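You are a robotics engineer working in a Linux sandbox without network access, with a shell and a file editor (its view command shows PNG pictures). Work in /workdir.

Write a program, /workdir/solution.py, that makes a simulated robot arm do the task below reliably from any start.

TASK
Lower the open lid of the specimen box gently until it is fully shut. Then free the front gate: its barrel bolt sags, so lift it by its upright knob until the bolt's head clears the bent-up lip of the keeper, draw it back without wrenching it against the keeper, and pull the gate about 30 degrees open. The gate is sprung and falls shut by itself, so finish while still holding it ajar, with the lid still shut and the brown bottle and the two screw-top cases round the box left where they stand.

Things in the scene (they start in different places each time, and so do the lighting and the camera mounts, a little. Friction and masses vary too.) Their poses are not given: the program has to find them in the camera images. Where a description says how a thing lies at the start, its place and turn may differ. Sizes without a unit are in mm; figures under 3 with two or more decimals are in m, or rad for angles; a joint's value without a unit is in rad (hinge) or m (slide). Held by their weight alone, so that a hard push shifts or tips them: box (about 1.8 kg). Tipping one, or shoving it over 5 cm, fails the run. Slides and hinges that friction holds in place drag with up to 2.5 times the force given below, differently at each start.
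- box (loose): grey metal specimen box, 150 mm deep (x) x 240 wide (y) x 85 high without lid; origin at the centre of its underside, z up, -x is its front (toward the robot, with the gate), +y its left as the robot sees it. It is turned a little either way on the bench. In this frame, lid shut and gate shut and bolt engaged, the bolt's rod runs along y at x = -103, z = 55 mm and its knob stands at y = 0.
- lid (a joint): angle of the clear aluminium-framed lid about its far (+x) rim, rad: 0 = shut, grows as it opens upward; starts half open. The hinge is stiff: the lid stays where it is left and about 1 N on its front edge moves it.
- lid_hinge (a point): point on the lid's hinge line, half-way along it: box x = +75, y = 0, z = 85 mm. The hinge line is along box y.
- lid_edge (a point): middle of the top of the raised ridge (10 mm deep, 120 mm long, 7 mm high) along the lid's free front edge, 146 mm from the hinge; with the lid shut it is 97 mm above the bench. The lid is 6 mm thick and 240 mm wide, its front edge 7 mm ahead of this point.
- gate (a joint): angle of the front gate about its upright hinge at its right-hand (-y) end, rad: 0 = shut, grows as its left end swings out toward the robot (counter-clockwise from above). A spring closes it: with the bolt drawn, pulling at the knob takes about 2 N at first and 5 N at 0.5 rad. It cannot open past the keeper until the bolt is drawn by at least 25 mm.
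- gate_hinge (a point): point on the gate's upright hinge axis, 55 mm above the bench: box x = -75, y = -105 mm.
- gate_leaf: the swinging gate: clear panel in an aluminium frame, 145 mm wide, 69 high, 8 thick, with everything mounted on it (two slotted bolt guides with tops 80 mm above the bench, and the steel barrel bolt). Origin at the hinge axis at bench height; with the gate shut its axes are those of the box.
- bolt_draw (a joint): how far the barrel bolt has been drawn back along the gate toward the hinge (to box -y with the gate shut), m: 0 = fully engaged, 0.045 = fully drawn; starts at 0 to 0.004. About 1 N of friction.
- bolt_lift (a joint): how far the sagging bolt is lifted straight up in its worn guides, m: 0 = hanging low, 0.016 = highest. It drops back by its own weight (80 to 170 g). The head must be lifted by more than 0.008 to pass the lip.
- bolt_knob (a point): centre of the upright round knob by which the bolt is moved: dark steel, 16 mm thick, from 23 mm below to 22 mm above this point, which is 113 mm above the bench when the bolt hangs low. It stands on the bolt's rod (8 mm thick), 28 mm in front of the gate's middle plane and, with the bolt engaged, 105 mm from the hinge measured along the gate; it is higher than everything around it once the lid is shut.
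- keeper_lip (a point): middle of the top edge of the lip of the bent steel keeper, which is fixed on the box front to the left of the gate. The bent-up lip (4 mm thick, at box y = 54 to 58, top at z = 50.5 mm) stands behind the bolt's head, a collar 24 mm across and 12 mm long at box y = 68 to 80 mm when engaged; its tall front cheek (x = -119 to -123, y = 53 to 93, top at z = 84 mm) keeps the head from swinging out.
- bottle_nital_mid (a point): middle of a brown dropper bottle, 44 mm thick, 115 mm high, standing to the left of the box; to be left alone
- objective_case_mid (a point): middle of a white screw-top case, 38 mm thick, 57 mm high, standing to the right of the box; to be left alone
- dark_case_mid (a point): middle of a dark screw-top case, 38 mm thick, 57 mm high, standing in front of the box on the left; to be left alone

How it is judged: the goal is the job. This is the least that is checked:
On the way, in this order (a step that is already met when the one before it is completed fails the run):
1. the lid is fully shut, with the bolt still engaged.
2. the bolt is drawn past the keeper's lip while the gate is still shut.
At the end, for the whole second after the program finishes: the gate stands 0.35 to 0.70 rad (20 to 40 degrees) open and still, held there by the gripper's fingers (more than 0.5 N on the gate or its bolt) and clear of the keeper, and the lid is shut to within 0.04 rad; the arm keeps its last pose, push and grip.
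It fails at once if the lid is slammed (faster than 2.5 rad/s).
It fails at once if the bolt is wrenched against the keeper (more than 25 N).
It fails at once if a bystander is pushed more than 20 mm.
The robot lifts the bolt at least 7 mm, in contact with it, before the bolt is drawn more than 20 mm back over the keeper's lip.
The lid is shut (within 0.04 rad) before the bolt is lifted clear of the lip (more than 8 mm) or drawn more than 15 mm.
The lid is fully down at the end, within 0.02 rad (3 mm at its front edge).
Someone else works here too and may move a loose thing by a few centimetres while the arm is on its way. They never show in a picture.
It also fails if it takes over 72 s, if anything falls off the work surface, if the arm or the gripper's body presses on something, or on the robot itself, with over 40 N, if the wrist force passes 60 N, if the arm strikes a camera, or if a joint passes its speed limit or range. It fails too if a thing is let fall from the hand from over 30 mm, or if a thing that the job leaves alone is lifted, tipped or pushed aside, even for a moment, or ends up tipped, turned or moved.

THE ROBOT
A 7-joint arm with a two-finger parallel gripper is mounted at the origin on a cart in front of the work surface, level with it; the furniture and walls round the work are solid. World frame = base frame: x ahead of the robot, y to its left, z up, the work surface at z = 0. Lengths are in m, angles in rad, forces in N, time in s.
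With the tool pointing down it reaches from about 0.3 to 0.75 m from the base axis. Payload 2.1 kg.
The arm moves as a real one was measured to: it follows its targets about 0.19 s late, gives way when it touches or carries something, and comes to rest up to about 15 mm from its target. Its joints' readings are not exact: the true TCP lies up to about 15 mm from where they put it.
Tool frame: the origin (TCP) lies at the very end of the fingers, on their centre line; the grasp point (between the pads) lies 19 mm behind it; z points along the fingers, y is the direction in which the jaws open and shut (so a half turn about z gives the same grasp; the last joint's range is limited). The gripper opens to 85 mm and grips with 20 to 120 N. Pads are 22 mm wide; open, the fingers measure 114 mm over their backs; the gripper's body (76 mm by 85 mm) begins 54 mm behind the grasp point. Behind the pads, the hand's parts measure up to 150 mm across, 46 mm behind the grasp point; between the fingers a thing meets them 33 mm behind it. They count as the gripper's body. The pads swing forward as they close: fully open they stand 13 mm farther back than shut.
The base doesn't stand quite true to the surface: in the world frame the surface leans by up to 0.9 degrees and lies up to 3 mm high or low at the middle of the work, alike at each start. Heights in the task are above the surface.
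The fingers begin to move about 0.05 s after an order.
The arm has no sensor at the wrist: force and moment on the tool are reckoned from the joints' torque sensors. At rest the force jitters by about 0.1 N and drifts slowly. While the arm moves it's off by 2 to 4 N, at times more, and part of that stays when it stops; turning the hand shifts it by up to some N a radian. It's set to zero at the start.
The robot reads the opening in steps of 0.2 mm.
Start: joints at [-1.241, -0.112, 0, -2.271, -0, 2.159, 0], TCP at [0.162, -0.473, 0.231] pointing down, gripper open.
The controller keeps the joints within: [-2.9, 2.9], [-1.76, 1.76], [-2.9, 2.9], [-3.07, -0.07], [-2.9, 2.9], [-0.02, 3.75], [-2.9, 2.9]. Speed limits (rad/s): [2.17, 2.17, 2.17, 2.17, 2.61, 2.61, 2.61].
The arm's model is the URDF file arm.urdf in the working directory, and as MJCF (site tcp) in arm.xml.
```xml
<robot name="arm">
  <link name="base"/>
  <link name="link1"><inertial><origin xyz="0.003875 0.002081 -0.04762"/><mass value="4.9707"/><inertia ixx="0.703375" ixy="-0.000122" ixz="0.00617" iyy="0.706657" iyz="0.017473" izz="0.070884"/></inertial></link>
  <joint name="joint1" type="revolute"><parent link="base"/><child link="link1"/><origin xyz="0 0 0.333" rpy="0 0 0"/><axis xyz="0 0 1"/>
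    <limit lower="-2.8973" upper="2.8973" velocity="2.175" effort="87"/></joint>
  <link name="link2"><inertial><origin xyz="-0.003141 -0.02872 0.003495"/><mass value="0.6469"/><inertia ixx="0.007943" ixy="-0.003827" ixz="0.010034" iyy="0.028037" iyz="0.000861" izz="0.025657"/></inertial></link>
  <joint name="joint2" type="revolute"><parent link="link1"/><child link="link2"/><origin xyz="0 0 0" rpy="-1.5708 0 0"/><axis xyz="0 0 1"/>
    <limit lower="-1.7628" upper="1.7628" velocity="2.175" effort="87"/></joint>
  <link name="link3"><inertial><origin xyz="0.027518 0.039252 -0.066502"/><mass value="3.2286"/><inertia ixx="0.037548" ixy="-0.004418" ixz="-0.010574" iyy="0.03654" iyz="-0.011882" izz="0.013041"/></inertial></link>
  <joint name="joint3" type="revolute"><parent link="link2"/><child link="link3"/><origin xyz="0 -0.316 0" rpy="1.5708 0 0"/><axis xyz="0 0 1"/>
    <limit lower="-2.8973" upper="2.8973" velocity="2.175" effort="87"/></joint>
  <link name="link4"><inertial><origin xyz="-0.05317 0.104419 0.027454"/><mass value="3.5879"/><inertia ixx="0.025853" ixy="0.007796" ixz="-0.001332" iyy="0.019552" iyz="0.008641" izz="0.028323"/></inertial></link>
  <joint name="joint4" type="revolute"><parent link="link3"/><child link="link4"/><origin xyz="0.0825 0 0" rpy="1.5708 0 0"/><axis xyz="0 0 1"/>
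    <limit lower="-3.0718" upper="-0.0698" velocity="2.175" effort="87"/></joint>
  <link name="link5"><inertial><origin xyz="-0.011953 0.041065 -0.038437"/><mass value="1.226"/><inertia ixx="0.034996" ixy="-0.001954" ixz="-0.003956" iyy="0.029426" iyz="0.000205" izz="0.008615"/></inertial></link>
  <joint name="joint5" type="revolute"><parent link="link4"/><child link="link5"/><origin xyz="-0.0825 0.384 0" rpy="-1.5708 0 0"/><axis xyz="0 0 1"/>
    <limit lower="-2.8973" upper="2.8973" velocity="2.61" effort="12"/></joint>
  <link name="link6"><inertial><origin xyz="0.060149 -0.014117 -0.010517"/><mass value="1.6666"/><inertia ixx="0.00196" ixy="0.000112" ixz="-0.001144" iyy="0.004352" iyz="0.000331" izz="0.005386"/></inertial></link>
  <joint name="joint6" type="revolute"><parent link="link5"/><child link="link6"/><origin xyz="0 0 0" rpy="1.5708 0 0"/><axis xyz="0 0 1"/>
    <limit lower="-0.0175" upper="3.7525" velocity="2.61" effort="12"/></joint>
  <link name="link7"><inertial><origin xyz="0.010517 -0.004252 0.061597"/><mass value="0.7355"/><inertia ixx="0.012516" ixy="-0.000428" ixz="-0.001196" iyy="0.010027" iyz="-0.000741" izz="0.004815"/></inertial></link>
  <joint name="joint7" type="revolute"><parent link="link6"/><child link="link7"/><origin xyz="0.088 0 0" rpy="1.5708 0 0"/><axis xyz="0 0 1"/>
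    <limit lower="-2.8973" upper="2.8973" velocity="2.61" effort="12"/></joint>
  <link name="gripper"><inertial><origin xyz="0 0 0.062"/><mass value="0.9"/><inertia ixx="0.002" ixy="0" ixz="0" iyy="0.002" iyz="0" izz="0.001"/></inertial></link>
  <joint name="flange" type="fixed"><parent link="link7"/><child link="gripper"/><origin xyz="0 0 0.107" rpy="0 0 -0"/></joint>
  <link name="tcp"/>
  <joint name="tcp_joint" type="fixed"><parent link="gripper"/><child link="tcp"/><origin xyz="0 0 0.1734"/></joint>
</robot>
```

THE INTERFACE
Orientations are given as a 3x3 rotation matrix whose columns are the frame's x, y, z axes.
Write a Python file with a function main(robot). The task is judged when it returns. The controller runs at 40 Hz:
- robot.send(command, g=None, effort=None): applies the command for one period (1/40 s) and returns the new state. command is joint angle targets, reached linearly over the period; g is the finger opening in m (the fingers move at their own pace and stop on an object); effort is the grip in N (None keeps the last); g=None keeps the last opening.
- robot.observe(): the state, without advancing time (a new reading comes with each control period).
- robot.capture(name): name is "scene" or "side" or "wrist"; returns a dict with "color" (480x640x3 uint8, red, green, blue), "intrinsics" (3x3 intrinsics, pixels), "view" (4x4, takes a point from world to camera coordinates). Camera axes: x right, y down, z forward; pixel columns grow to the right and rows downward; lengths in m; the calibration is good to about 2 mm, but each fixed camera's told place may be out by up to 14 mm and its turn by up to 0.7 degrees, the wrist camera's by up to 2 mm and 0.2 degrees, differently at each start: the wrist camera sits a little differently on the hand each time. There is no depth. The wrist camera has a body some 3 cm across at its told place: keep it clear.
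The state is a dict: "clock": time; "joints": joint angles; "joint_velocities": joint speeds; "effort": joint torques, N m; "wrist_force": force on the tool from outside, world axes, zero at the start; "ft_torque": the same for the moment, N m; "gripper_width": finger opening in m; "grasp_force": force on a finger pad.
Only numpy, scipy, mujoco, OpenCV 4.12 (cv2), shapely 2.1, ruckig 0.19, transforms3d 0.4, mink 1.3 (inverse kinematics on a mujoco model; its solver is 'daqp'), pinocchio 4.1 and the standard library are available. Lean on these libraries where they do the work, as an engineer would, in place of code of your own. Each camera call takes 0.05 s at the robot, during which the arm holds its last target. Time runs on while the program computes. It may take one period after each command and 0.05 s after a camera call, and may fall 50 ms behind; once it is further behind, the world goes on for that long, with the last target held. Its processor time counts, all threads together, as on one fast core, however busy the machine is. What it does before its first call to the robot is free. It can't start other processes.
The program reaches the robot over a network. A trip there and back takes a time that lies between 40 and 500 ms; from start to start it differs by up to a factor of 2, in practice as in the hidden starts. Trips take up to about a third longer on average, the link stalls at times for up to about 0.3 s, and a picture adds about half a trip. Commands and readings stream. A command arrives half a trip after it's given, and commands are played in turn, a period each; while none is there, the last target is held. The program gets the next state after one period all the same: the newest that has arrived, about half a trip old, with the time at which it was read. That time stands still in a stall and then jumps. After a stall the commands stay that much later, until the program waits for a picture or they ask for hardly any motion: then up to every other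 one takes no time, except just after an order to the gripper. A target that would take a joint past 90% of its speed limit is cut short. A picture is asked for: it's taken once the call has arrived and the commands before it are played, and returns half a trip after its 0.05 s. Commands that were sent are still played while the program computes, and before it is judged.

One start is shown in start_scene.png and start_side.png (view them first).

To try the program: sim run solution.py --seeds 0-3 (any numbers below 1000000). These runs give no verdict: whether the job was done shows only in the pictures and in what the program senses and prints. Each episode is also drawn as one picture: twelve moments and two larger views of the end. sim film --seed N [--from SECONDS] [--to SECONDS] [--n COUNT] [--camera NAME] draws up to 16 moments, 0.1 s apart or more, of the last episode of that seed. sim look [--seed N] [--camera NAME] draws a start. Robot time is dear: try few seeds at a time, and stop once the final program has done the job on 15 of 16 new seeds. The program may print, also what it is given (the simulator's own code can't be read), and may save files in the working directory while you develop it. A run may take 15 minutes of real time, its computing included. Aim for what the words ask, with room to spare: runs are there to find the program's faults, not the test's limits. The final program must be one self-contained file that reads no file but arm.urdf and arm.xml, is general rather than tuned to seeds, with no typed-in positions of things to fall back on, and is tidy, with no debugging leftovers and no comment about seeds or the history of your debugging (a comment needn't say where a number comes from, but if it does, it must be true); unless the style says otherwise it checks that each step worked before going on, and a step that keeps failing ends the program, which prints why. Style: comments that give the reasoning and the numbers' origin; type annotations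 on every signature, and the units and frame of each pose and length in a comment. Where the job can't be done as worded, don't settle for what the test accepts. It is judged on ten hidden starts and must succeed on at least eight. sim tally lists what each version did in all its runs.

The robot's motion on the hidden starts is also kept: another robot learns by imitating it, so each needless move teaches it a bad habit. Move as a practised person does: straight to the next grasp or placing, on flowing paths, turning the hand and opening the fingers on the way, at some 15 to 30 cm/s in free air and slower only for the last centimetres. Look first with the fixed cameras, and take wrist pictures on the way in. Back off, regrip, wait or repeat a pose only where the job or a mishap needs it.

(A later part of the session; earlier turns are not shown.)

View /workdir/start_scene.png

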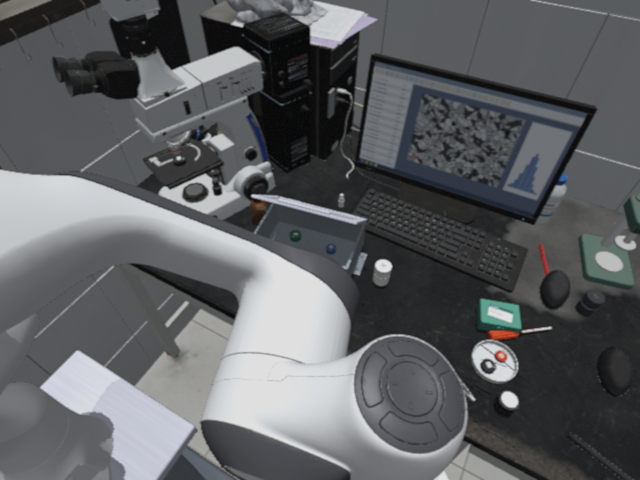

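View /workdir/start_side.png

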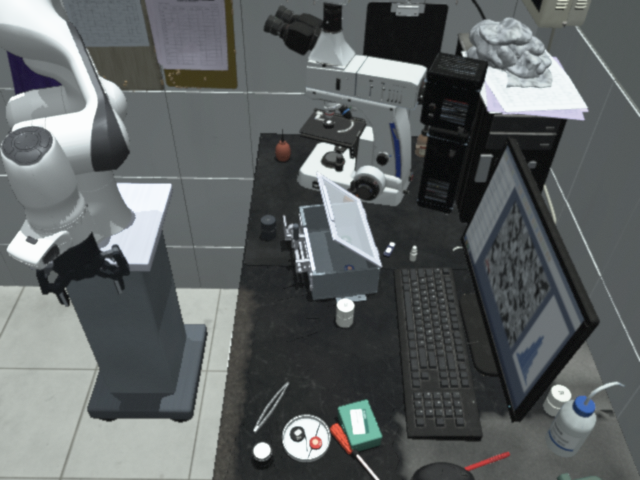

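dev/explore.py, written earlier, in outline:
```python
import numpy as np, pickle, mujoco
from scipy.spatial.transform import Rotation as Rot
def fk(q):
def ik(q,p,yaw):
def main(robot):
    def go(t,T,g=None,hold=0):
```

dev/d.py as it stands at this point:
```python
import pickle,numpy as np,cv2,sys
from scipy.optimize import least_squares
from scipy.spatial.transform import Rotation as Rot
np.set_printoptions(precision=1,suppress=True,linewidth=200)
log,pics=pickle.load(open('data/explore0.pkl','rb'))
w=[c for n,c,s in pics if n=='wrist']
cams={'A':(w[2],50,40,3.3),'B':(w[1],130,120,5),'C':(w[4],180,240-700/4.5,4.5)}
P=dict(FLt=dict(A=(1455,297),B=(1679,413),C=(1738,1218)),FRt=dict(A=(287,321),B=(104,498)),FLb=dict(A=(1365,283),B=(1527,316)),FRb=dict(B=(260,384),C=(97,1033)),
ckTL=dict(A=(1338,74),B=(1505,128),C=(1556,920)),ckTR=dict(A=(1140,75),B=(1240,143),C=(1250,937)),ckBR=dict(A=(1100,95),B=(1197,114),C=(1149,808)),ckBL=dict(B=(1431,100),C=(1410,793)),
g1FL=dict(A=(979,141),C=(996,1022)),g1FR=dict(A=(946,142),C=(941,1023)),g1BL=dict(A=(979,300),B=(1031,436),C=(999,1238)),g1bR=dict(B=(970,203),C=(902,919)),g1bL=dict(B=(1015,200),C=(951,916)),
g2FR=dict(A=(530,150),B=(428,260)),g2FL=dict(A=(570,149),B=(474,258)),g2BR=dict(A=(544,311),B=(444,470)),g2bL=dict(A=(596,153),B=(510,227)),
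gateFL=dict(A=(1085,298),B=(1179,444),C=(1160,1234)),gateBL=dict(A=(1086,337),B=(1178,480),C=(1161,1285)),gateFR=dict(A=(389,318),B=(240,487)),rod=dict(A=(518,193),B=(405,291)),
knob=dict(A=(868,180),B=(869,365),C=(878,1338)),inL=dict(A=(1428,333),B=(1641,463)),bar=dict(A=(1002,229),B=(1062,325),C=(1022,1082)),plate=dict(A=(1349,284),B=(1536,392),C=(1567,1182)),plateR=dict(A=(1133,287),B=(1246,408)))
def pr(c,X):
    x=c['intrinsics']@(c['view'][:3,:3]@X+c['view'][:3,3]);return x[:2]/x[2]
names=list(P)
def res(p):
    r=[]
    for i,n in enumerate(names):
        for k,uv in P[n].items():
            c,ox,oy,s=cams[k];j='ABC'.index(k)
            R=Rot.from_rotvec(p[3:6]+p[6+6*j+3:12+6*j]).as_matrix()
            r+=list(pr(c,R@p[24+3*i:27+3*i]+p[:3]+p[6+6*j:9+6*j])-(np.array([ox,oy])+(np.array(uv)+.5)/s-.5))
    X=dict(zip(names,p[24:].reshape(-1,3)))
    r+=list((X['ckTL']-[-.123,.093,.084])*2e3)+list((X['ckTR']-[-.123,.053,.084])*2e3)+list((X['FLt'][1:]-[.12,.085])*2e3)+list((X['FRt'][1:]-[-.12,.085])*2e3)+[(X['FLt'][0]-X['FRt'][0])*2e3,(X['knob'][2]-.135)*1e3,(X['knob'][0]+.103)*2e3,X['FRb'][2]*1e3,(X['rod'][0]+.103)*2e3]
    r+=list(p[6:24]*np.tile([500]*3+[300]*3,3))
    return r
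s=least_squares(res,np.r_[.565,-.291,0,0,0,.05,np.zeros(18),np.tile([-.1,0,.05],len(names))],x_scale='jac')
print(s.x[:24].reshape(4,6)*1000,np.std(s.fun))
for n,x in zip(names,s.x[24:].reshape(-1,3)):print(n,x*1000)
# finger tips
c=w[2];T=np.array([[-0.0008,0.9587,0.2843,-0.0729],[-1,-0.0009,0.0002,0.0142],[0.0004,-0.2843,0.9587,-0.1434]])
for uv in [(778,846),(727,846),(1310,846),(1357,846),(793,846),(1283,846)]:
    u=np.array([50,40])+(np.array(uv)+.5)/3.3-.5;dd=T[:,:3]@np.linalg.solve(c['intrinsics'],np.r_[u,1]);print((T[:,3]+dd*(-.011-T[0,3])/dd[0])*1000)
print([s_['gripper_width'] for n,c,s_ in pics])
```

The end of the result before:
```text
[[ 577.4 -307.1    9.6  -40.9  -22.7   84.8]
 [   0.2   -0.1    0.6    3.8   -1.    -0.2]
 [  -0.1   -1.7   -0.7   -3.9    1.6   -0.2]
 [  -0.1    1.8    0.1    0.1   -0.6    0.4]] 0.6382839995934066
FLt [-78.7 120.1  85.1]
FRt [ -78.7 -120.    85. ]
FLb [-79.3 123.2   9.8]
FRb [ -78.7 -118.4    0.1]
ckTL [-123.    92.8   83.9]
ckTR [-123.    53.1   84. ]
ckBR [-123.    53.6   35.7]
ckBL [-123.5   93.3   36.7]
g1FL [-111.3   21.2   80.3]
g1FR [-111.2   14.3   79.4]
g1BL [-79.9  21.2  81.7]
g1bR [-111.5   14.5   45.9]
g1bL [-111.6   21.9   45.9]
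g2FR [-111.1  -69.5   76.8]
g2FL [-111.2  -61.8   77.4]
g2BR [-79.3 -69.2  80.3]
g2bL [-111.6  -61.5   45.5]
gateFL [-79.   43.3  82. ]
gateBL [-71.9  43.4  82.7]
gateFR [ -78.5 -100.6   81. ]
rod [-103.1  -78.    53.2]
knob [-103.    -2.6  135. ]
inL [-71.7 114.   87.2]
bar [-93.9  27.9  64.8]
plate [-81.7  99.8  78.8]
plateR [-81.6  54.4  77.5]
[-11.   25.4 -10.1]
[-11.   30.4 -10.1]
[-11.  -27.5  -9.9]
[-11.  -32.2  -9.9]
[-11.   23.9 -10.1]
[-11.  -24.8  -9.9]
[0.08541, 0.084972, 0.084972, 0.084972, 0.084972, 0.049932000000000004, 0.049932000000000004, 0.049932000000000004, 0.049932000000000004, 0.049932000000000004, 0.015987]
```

```bash
cd /workdir; cat > dev/vision.py <<'E'
# --------------------------------------------------------------------------------------------
# Seeing the box: an articulated model whose edges are matched to the edges in a picture
# --------------------------------------------------------------------------------------------

# A box state is a vector of ten numbers: the box's origin in the world (m), its turn about the
# world's x, y and z axes (rad), and the lid (rad), gate (rad), bolt draw (m) and bolt lift (m).
X, Y, Z, ROLL, PITCH, YAW, LID, GATE, DRAW, LIFT = range(10)

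DARK, BRIGHT, HAND = 0, 1, 2  # how a solid looks; the bench behind it counts as DARK


def solid(shade: int, x: Span, y: Span, z: Span, round_about: str = "") -> str:
    """MJCF of a block, or of a cylinder about axis "y" or "z", spanning x, y, z (mm, body frame)."""
    span = np.array([x, y, z]) / 1000
    half = (span[:, 1] - span[:, 0]) / 2
    shape = {"": 'type="box" size="{0} {1} {2}"',
             "y": 'type="cylinder" size="{0} {1}" zaxis="0 1 0"',
             "z": 'type="cylinder" size="{0} {2}"'}[round_about].format(*half)
    return '<geom group="{}" pos="{} {} {}" {}/>'.format(shade, *span.mean(axis=1), shape)


# Box frame, everything shut. Sizes that the task does not give (front face, gate frame, guides,
# foot of the keeper, end of the rod) were triangulated from wrist pictures. The two fingers and
# the palm (tool frame, jaws shut) are only there to say what they hide from the wrist camera.
BOX_MJCF = f"""
<mujoco><worldbody>
  <body name="box">
    <joint type="slide" axis="1 0 0"/><joint type="slide" axis="0 1 0"/>
    <joint type="slide" axis="0 0 1"/>
    <joint axis="1 0 0"/><joint axis="0 1 0"/><joint axis="0 0 1"/>
    {solid(BRIGHT, (-71, 75), (-120, 120), (0, 85))}        <!-- body -->
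    {solid(BRIGHT, (-79, -71), (45, 120), (0, 85))}         <!-- front wall, left of the gate -->
    {solid(BRIGHT, (-79, -71), (-120, -109), (0, 85))}      <!-- hinge post -->
    {solid(BRIGHT, (-79, -71), (-109, 45), (0, 12))}        <!-- sill -->
    {solid(BRIGHT, (-123, -119), (53, 93), (36, 84))}       <!-- keeper's cheek -->
    {solid(BRIGHT, (-119, -79), (54, 93), (36, 40))}        <!-- keeper's floor -->
    {solid(BRIGHT, (-119, -79), (54, 58), (40, 50.5))}      <!-- keeper's lip -->
    <body name="lid">
      <joint axis="0 1 0" pos="0.075 0 0.085"/>
      {solid(BRIGHT, (-78, 75), (-120, 120), (85, 91))}     <!-- panel -->
      {solid(BRIGHT, (-76, -66), (-60, 60), (91, 97))}      <!-- ridge -->
    </body>
    <body name="gate">
      <joint axis="0 0 1" pos="-0.075 -0.105 0"/>
      {solid(BRIGHT, (-79, -71), (-101, 44), (13, 82))}     <!-- leaf -->
      {solid(BRIGHT, (-111, -79), (14, 22), (46, 80))}      <!-- guides -->
      {solid(BRIGHT, (-111, -79), (-70, -62), (46, 80))}
      <body name="bolt">
        <joint type="slide" axis="0 -1 0"/><joint type="slide" axis="0 0 1"/>
        {solid(BRIGHT, (-107, -99), (-76, 68), (51, 59), "y")}   <!-- rod -->
        {solid(BRIGHT, (-115, -91), (68, 80), (43, 67), "y")}    <!-- head -->
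        {solid(DARK, (-111, -95), (-8, 8), (90, 135), "z")}      <!-- knob -->
      </body>
    </body>
  </body>
  <body mocap="true">{solid(HAND, (-13, 13), (-1, 9), (-45, 0))}
    {solid(HAND, (-16, 16), (5, 22), (-45, -14))}{solid(HAND, (-22, 22), (-4, 45), (-70, -36))}</body>
  <body mocap="true">{solid(HAND, (-13, 13), (-9, 1), (-45, 0))}
    {solid(HAND, (-16, 16), (-22, -5), (-45, -14))}{solid(HAND, (-22, 22), (-45, 4), (-70, -36))}</body>
  <body mocap="true">{solid(HAND, (-39, 39), (-45, 45), (-110, -70))}</body>
</worldbody></mujoco>"""


class Picture:
    """A camera picture with its calibration (world frame, m) and brightness gradients."""

    def __init__(self, shot: dict) -> None:
        self.view = np.asarray(shot["view"], float)
        self.matrix = np.asarray(shot["intrinsics"]) @ self.view[:3]  # world point -> pixel
        self.eye = np.linalg.inv(self.view)[:3, 3]
        self.unproject = np.linalg.inv(self.matrix[:, :3])  # pixel -> world direction
        grey = cv2.cvtColor(shot["color"], cv2.COLOR_RGB2GRAY).astype(np.float32)
        grey = cv2.GaussianBlur(grey, (0, 0), 0.7)
        self.gradient = np.dstack([cv2.Sobel(grey, cv2.CV_32F, 1, 0, scale=1 / 8),
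                                   cv2.Sobel(grey, cv2.CV_32F, 0, 1, scale=1 / 8)])

    def project(self, points: Array) -> tuple[Array, Array]:
        """Pixels and depths (m) of world points (m)."""
        h = points @ self.matrix[:, :3].T + self.matrix[:, 3]
        return h[:, :2] / h[:, 2:], h[:, 2]

    def edge_maps(self, slack: int) -> list[Array]:
        """Half-size maps, 0 to 1, of "an edge facing this way lies within slack pixels".

        The first 16 are for edges that brighten toward the angle 2 pi k / 16, the other 8 for
        edges of either sign.
        """
        gx, gy = cv2.split(cv2.resize(self.gradient, None, fx=0.5, fy=0.5, interpolation=cv2.INTER_AREA))
        size = cv2.magnitude(gx, gy) + 1e-3
        strength = np.clip((size - FAINT_EDGE) / CLEAR_EDGE, 0, 1)
        disc = cv2.getStructuringElement(cv2.MORPH_ELLIPSE, (slack | 1, slack | 1))
        maps = []
        for angle in np.arange(16) * np.pi / 8:
            cosine = (gx * float(np.cos(angle)) + gy * float(np.sin(angle))) / size
            facing = np.clip((cosine - 0.88) / 0.08, 0, 1)  # full within 16 deg, none past 28
            maps.append(cv2.blur(cv2.dilate(strength * facing, disc), (3, 3)))
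        return maps + [np.maximum(maps[k], maps[k + 8]) for k in range(8)]


FAINT_EDGE, CLEAR_EDGE = 2.0, 5.0  # grey levels per pixel: above the noise, and unmistakable


@dataclass
class Edges:
    """Visible sample points on the model's edges."""
    points: Array  # world, m
    pixels: Array
    normals: Array  # unit, in the picture; toward the bright side where that is known
    signed: Array  # whether the bright side is known
    bodies: Array  # id of the model's body that carries the point


@dataclass
class Fit:
    """A box state and the share of its predicted bright-on-dark outline that the picture shows."""
    state: Array
    support: float


class BoxModel:
    """Finds the box state that best explains a picture."""

    def __init__(self) -> None:
        self.model = mujoco.MjModel.from_xml_string(BOX_MJCF)
        self.data = mujoco.MjData(self.model)
        self.shades = np.append(self.model.geom_group, DARK)  # geom id -1 (nothing hit): the bench
        self.moved_by = np.zeros((self.model.nbody, self.model.njnt), bool)
        for body in range(1, self.model.nbody):
            self.moved_by[body] = self.moved_by[self.model.body_parentid[body]] | (self.model.jnt_bodyid == body)
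        self.samples = [self._sample_edges(g) for g in np.flatnonzero(self.model.geom_group != HAND)]
        self.data.mocap_pos[:] = (0, 0, -10)

    def _sample_edges(self, geom: int) -> tuple[int, Array, Array]:
        """Points (geom frame, m), about 4 mm apart, and directions along a solid's sharp edges."""
        size, points, tangents = self.model.geom_size[geom], [], []
        if self.model.geom_type[geom] == mujoco.mjtGeom.mjGEOM_BOX:
            for axis, a, b in itertools.product(range(3), (-1, 1), (-1, 1)):
                count = int(np.ceil(size[axis] / 0.002))
                for along in (2 * np.arange(count) + 1) / count - 1:
                    points.append(np.roll([along, a, b], axis) * size)
                    tangents.append(np.eye(3)[axis])
        else:
            for angle, end in itertools.product(np.arange(0, 2 * np.pi, 0.003 / size[0]), (-1, 1)):
                points.append([size[0] * np.cos(angle), size[0] * np.sin(angle), end * size[1]])
                tangents.append([-np.sin(angle), np.cos(angle), 0])
        return geom, np.array(points), np.array(tangents)

    def place_hand(self, tool: Array, opening: float) -> None:
        """Put the occluding hand at the tool pose (4x4, world, m), its jaws open by opening (m)."""
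        back = -pad_setback(opening)
        offsets = np.array([[0, opening / 2, back], [0, -opening / 2, back], [0, 0, 0]])
        self.data.mocap_pos[:] = tool[:3, 3] + offsets @ tool[:3, :3].T
        self.data.mocap_quat[:] = Rotation.from_matrix(tool[:3, :3]).as_quat(scalar_first=True)

    def _cast(self, picture: Picture, pixels: Array) -> tuple[Array, Array]:
        """The geom seen at each pixel (-1: none) and its distance from the camera (m)."""
        rays = np.c_[pixels, np.ones(len(pixels))] @ picture.unproject.T
        rays /= np.linalg.norm(rays, axis=1, keepdims=True)
        geoms, distances = np.empty(len(rays), np.int32), np.empty(len(rays))
        mujoco.mj_multiRay(self.model, self.data, picture.eye, rays.ravel(), None, 1, -1,
                           geoms, distances, None, len(rays), 10.0)
        return geoms, np.where(geoms < 0, np.inf, distances)

    def edges(self, picture: Picture, state: Array, every: int = 1) -> Edges:
        """The edge points that the camera would see of a box in this state."""
        self.data.qpos[:] = state
        mujoco.mj_kinematics(self.model, self.data)
        mujoco.mj_comPos(self.model, self.data)
        points, tangents, bodies = [], [], []
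        for geom, local, along in self.samples:
            centre, turn = self.data.geom_xpos[geom], self.data.geom_xmat[geom].reshape(3, 3)
            if self.model.geom_type[geom] == mujoco.mjtGeom.mjGEOM_CYLINDER:
                # A cylinder's two flanks are edges too, wherever the line of sight grazes it.
                radius, half = self.model.geom_size[geom, :2]
                flank = np.cross((picture.eye - centre) @ turn, (0, 0, 1))
                flank *= radius / np.linalg.norm(flank)
                axis = np.outer(np.arange(0.002 - half, half, 0.003), (0, 0, 1))
                local = np.vstack([local, axis + flank, axis - flank])
                along = np.vstack([along, np.tile((0, 0, 1), (2 * len(axis), 1))])
            points.append(centre + local @ turn.T)
            tangents.append(along @ turn.T)
            bodies.append(np.full(len(local), self.model.geom_bodyid[geom]))
        points, tangents, bodies = (np.concatenate(a)[::every] for a in (points, tangents, bodies))

        pixels, _ = picture.project(points)
        step = picture.project(points + 1e-4 * tangents)[0] - pixels
        normals = step[:, ::-1] * (1, -1) / (np.linalg.norm(step, axis=1, keepdims=True) + 1e-12)
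        height, width = picture.gradient.shape[:2]
        seen = np.all((pixels > 4) & (pixels < (width - 5, height - 5)), axis=1)
        seen &= self._cast(picture, pixels)[1] > np.linalg.norm(points - picture.eye, axis=1) - 0.001
        points, pixels, normals, bodies = points[seen], pixels[seen], normals[seen], bodies[seen]
        ahead = self.shades[self._cast(picture, pixels + normals)[0]]
        behind = self.shades[self._cast(picture, pixels - normals)[0]]
        normals[ahead < behind] *= -1
        keep = np.maximum(ahead, behind) == BRIGHT  # neither beside the hand nor dark on dark
        return Edges(points[keep], pixels[keep], normals[keep], (ahead != behind)[keep], bodies[keep])

    def search(self, picture: Picture, guesses: list[Array], reach: Span, pitch: float,
               slack: int, every: int) -> list[Array]:
        """Slide each guessed state over the bench; return each one's best place, best first.

        The places form a grid of the given pitch (m) within reach (m, world x and y) of the guess.
        Sliding one model point over the grid is a homography of an edge map, so that the score of
        the whole grid is a sum of warped maps.
        """
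        maps = picture.edge_maps(slack)
        cells = tuple(2 * int(r / pitch) + 1 for r in reach)
        corner = -pitch * np.array([cells[0] // 2, cells[1] // 2, 0])
        to_map = np.array([[0.5, 0, -0.25], [0, 0.5, -0.25], [0, 0, 1]]) @ picture.matrix
        homography = to_map[:, :3] * pitch
        found = []
        for guess in guesses:
            edges = self.edges(picture, guess, every)
            facing = np.rint(np.arctan2(edges.normals[:, 1], edges.normals[:, 0]) * 8 / np.pi).astype(int)
            layers = np.where(edges.signed, facing % 16, 16 + facing % 8)
            weights = np.where(edges.signed, 1.0, INNER_WEIGHT)
            origins = (edges.points + corner) @ to_map[:, :3].T + to_map[:, 3]
            score = np.zeros(cells[::-1], np.float32)
            for origin, layer, weight in zip(origins, layers, weights):
                homography[:, 2] = origin
                warped = cv2.warpPerspective(maps[layer], homography, cells,
                                             flags=cv2.WARP_INVERSE_MAP | cv2.INTER_NEAREST)
                score = cv2.scaleAdd(warped, weight, score)
            _, best, _, cell = cv2.minMaxLoc(score)
            state = guess.copy()
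            state[:2] += corner[:2] + pitch * np.array(cell)
            found.append((best / max(weights.sum(), 1.0), state))
        return [state for _, state in sorted(found, key=lambda pair: -pair[0])]

    @staticmethod
    def _match(picture: Picture, edges: Edges, radius: float) -> tuple[Array, Array]:
        """Offset (pixels along its normal) and clarity (0 to 1) of the picture's edge at each point."""
        offsets = np.arange(-radius - 1, radius + 1.5)
        probes = (edges.pixels[:, None] + offsets[:, None] * edges.normals[:, None]).astype(np.float32)
        gradient = cv2.remap(picture.gradient, probes, None, cv2.INTER_LINEAR)
        across = np.einsum("nki,ni->nk", gradient, edges.normals)
        across = np.where(edges.signed[:, None], across, np.abs(across))
        before, here, after = across[:, :-2], across[:, 1:-1], across[:, 2:]
        is_edge = (here >= before) & (here > after) & (here > 0.85 * np.linalg.norm(gradient[:, 1:-1], axis=2))
        clarity = is_edge * np.clip((here - FAINT_EDGE) / CLEAR_EDGE, 0, 1)
        pick = np.arange(len(here)), np.argmax(clarity * np.exp(-(offsets[1:-1] / radius) ** 2), axis=1)
        bend = np.minimum(before[pick] - 2 * here[pick] + after[pick], -1e-6)
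        peak = np.clip(0.5 * (before[pick] - after[pick]) / bend, -1, 1)  # parabola through 3 values
        return offsets[1:-1][pick[1]] + peak, clarity[pick]

    def refine(self, picture: Picture, start: Array, prior: Array, spread: Array,
               radii: tuple[int, ...]) -> Fit:
        """Pull the model's edges onto the picture's, looking ever fewer pixels (radii) around.

        Each round is a robust Gauss-Newton step; prior and spread (one standard deviation per
        state entry) hold what the picture says little about.
        """
        state = start.copy()
        for radius in radii:
            edges = self.edges(picture, state)
            if edges.signed.sum() < 20:
                return Fit(state, 0.0)
            offsets, clarity = self._match(picture, edges, radius)
            # Pixels along the normal per metre of point motion, then per unit of each joint.
            depth = picture.project(edges.points)[1]
            along = np.sum(edges.normals * edges.pixels, axis=1)
            pull = (edges.normals @ picture.matrix[:2, :3] - np.outer(along, picture.matrix[2, :3])) / depth[:, None]
            swing = np.cross(self.data.xaxis, edges.points[:, None] - self.data.xanchor)
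            slides = self.model.jnt_type == mujoco.mjtJoint.mjJNT_SLIDE
            motion = np.where(slides[:, None], self.data.xaxis, swing)
            jacobian = np.einsum("nji,ni->nj", motion, pull) * self.moved_by[edges.bodies]
            # Neighbouring points err alike, so each counts as if it were 2 pixels uncertain.
            trust = clarity * np.where(edges.signed, 1.0, INNER_WEIGHT) / 2 ** 2
            change = np.zeros_like(state)
            for scale in (1.0, 0.5, 0.3, 0.3):
                weights = trust / (1 + ((offsets - jacobian @ change) / (scale * radius)) ** 2) ** 2
                normal = jacobian.T @ (weights[:, None] * jacobian) + np.diag(spread ** -2)
                change = np.linalg.solve(normal, jacobian.T @ (weights * offsets) + (prior - state) / spread ** 2)
            state += change
        on_edge = clarity * (np.abs(offsets - jacobian @ change) < 1.5)
        return Fit(state, float(on_edge[edges.signed].mean()))


INNER_WEIGHT = 0.4  # edges between two bright parts come and go with the light, so count less


def pad_setback(opening: float) -> float:
    """How far (m) the fingertips stand behind the TCP at an opening (m): an arc, 13 mm at 85 mm."""
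    return 0.013 * (opening / 0.085) ** 2
E
cat > dev/head.py <<'E'
from __future__ import annotations
import itertools
from dataclasses import dataclass
import cv2, mujoco, numpy as np
from scipy.spatial.transform import Rotation
Array=np.ndarray
cv2.setNumThreads(1)
E
cat > dev/t1.py <<'E'
exec(open('dev/head.py').read()+open('dev/vision.py').read())
import pickle,time,sys
sys.path.insert(0,'dev')
from explore import fk
np.set_printoptions(precision=4,suppress=True,linewidth=200)
def draw(B,shot,st,crop=None,s=3):
    P=Picture(shot);e=B.edges(P,st);im=cv2.resize(shot['color'][...,::-1],None,fx=s,fy=s,interpolation=cv2.INTER_CUBIC)
    for p,sg in zip(e.pixels,e.signed): cv2.circle(im,tuple(np.rint((p+.5)*s-.5).astype(int)),1,(0,0,255) if sg else (0,200,0),-1)
    return im
if __name__=='__main__':
  log,pics=pickle.load(open('data/explore0.pkl','rb'))
  B=BoxModel()
  shot=pics[0][1];t=time.process_time();P=Picture(shot)
  G=[np.array([.55,0,0,0,0,y,l,0,.002,0]) for y in np.arange(-.4,.41,.1) for l in np.arange(.35,1.3,.15)]
  c=B.search(P,G,(.25,.5),.008,3,9);print(time.process_time()-t,np.array(c[:5]))
  sp=np.array([.05,.05,.003,.01,.01,.2,.2,1e-4,1e-3,1e-4])
  for k in c[:3]:
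    f=B.refine(P,k,k,sp,(5,4,3,2,2));print(f,time.process_time()-t)
  ims=[draw(B,shot,f.state,s=5)[1000:1960,1200:2160]]
  side=f.state
  for n,shot,s in pics:
    if n!='wrist':continue
    P=Picture(shot);p,R=fk(s['joints']);T=np.eye(4);T[:3,:3]=R;T[:3,3]=p;B.place_hand(T,s['gripper_width'])
    t=time.process_time()
    G=[side+np.array([0,0,z,0,0,y,0,0,0,0]) for y in np.arange(-.2,.21,.05) for z in (-.012,0,.012)]
    c=B.search(P,G,(.06,.06),.004,5,5);print(time.process_time()-t,c[0])
    sp=np.array([.05,.05,.015,.04,.04,.2,.1,1e-4,3e-3,1e-4])
    for k in c[:3]:
      f=B.refine(P,k,side,sp,(10,8,6,4,3,2,2));print('  ',f,time.process_time()-t)
    ims.append(draw(B,shot,f.state,s=2)[:,160:1120])
  cv2.imwrite('m.png',np.vstack([np.hstack([ims[0],ims[2]]),np.hstack([ims[3],ims[5]])]))
E
export OMP_NUM_THREADS=1 OPENBLAS_NUM_THREADS=1; python -c "import mujoco;print(mujoco.__version__,mujoco.mj_multiRay.__doc__)"; python dev/t1.py
```

```text
3.10.0 mj_multiRay(m: mujoco._structs.MjModel, d: mujoco._structs.MjData, pnt: typing.Annotated[numpy.typing.NDArray[numpy.float64], "[3, 1]"], vec: typing.Annotated[numpy.typing.NDArray[numpy.float64], "[m, 1]"], geomgroup: typing.Annotated[numpy.typing.NDArray[numpy.uint8], "[6, 1]"] | None, flg_static: bool, bodyexclude: typing.SupportsInt | typing.SupportsIndex, geomid: typing.Annotated[numpy.typing.NDArray[numpy.int32], "[m, 1]", "flags.writeable"], dist: typing.Annotated[numpy.typing.NDArray[numpy.float64], "[m, 1]", "flags.writeable"], normal: typing.Annotated[numpy.typing.NDArray[numpy.float64], "[m, 1]", "flags.writeable"] | None, nray: typing.SupportsInt | typing.SupportsIndex, cutoff: typing.SupportsFloat | typing.SupportsIndex) -> None

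Intersect multiple rays emanating from a single point, compute normals if given. Similar semantics to mj_ray, but vec, normal and dist are arrays. Geoms further than cutoff are ignored.

0.23280475900000003 [[ 0.566 -0.288  0.     0.     0.     0.1    0.65   0.     0.002  0.   ]
 [ 0.558 -0.288  0.     0.     0.     0.1    0.8    0.     0.002  0.   ]
 [ 0.566 -0.288  0.     0.     0.     0.1    0.5    0.     0.002  0.   ]
 [ 0.566 -0.296  0.     0.     0.    -0.     0.65   0.     0.002  0.   ]
 [ 0.566 -0.288  0.     0.     0.     0.1    0.35   0.     0.002  0.   ]]
Fit(state=array([ 0.5632, -0.2923, -0.0002,  0.0017,  0.0005,  0.0891,  0.6929,  0.    ,  0.002 , -0.    ]), support=0.7978122209602562) 0.247729001
Fit(state=array([ 0.5632, -0.2922, -0.0002,  0.0011,  0.0002,  0.0897,  0.694 ,  0.    ,  0.002 , -0.    ]), support=0.7921338857121617) 0.26174307100000005
Fit(state=array([ 0.5633, -0.2924,  0.    ,  0.0038, -0.0003,  0.0862,  0.6856,  0.    ,  0.002 , -0.    ]), support=0.792159904103335) 0.275740852
0.055666243000000004 [ 0.5753 -0.3084  0.012   0.0038 -0.0003  0.0862  0.6856  0.      0.002  -0.    ]
   Fit(state=array([ 0.577 , -0.308 ,  0.0098, -0.0294, -0.0229,  0.0874,  0.7062, -0.    ,  0.0009, -0.    ]), support=0.8529015238938367) 0.07351615700000003
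   Fit(state=array([ 0.577 , -0.308 ,  0.0098, -0.0294, -0.0229,  0.0874,  0.7062, -0.    ,  0.0009, -0.    ]), support=0.852859448163571) 0.09093689000000005
   Fit(state=array([ 0.577 , -0.308 ,  0.0098, -0.0294, -0.0229,  0.0874,  0.7062, -0.    ,  0.0009, -0.    ]), support=0.8560041054169228) 0.10823910300000006
0.05337672199999999 [ 0.5753 -0.3084  0.012   0.0038 -0.0003  0.0862  0.6856  0.      0.002  -0.    ]
   Fit(state=array([ 0.5771, -0.3079,  0.0098, -0.0278, -0.0235,  0.0878,  0.6856, -0.    ,  0.0008, -0.    ]), support=0.8302770993791347) 0.07130236499999998
   Fit(state=array([ 0.5771, -0.3079,  0.0098, -0.0278, -0.0235,  0.0878,  0.6856, -0.    ,  0.0008, -0.    ]), support=0.830277100508434) 0.088906029
   Fit(state=array([ 0.5771, -0.3079,  0.0098, -0.0279, -0.0236,  0.0878,  0.6534, -0.    ,  0.0008, -0.    ]), support=0.8043122494269551) 0.10657302199999996
0.05864301499999991 [ 0.5753 -0.3044  0.012   0.0038 -0.0003  0.0862  0.6856  0.      0.002  -0.    ]
   Fit(state=array([ 0.577 , -0.3074,  0.0089, -0.033 , -0.0169,  0.086 ,  0.7018, -0.    ,  0.0014, -0.    ]), support=0.8348837209302326) 0.07868710999999995
   Fit(state=array([ 0.5771, -0.3073,  0.0093, -0.0337, -0.0188,  0.0856,  0.6648, -0.    ,  0.0014, -0.    ]), support=0.693866722793193) 0.09832492500000001
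   Fit(state=array([ 0.5772, -0.3029, -0.0135,  0.0261,  0.0033,  0.095 ,  0.6796,  0.    , -0.0015, -0.    ]), support=0.43595445186589443) 0.11777094999999993
0.025548429999999955 [ 0.5753 -0.3044  0.012   0.0038 -0.0003  0.0862  0.6856  0.      0.002  -0.    ]
   Fit(state=array([ 0.5775, -0.3012,  0.0059,  0.0035,  0.0029,  0.1078,  0.6856,  0.    ,  0.002 , -0.    ]), support=0.9615384615384616) 0.03598511799999993
   Fit(state=array([ 0.5775, -0.3012,  0.006 ,  0.0029,  0.0027,  0.1074,  0.6856,  0.    ,  0.002 , -0.    ]), support=0.9615384615384616) 0.04608863499999993
   Fit(state=array([ 0.5774, -0.3013,  0.0062,  0.0032,  0.003 ,  0.1074,  0.6856,  0.    ,  0.002 , -0.    ]), support=0.9629629629629629) 0.05625738299999994
0.029172161999999946 [ 0.5753 -0.3004  0.012   0.0038 -0.0003  0.1362  0.6856  0.      0.002  -0.    ]
   Fit(state=array([ 0.5775, -0.3019,  0.0048, -0.0043, -0.0109,  0.0965,  0.6856,  0.    ,  0.002 , -0.    ]), support=0.875) 0.040230711000000086
   Fit(state=array([ 0.5775, -0.3019,  0.0048, -0.0043, -0.011 ,  0.0965,  0.6856,  0.    ,  0.002 , -0.    ]), support=0.875) 0.05089756900000009
   Fit(state=array([ 0.5775, -0.3019,  0.0048, -0.0043, -0.0109,  0.0965,  0.6856,  0.    ,  0.002 , -0.    ]), support=0.875) 0.06141910699999997
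0.020007965000000016 [ 0.5673 -0.2564  0.012   0.0038 -0.0003  0.0362  0.6856  0.      0.002  -0.    ]
   Fit(state=array([ 0.5673, -0.2564,  0.012 ,  0.0038, -0.0003,  0.0362,  0.6856,  0.    ,  0.002 , -0.    ]), support=0.0) 0.021399846
   Fit(state=array([ 0.6233, -0.2964,  0.012 ,  0.0038, -0.0003,  0.0862,  0.6856,  0.    ,  0.002 , -0.    ]), support=0.0) 0.022670307000000056
   Fit(state=array([ 0.5833, -0.2924,  0.    ,  0.0038, -0.0003,  0.1362,  0.6856,  0.    ,  0.002 , -0.    ]), support=0.0) 0.023969138
```

View /workdir/m.png

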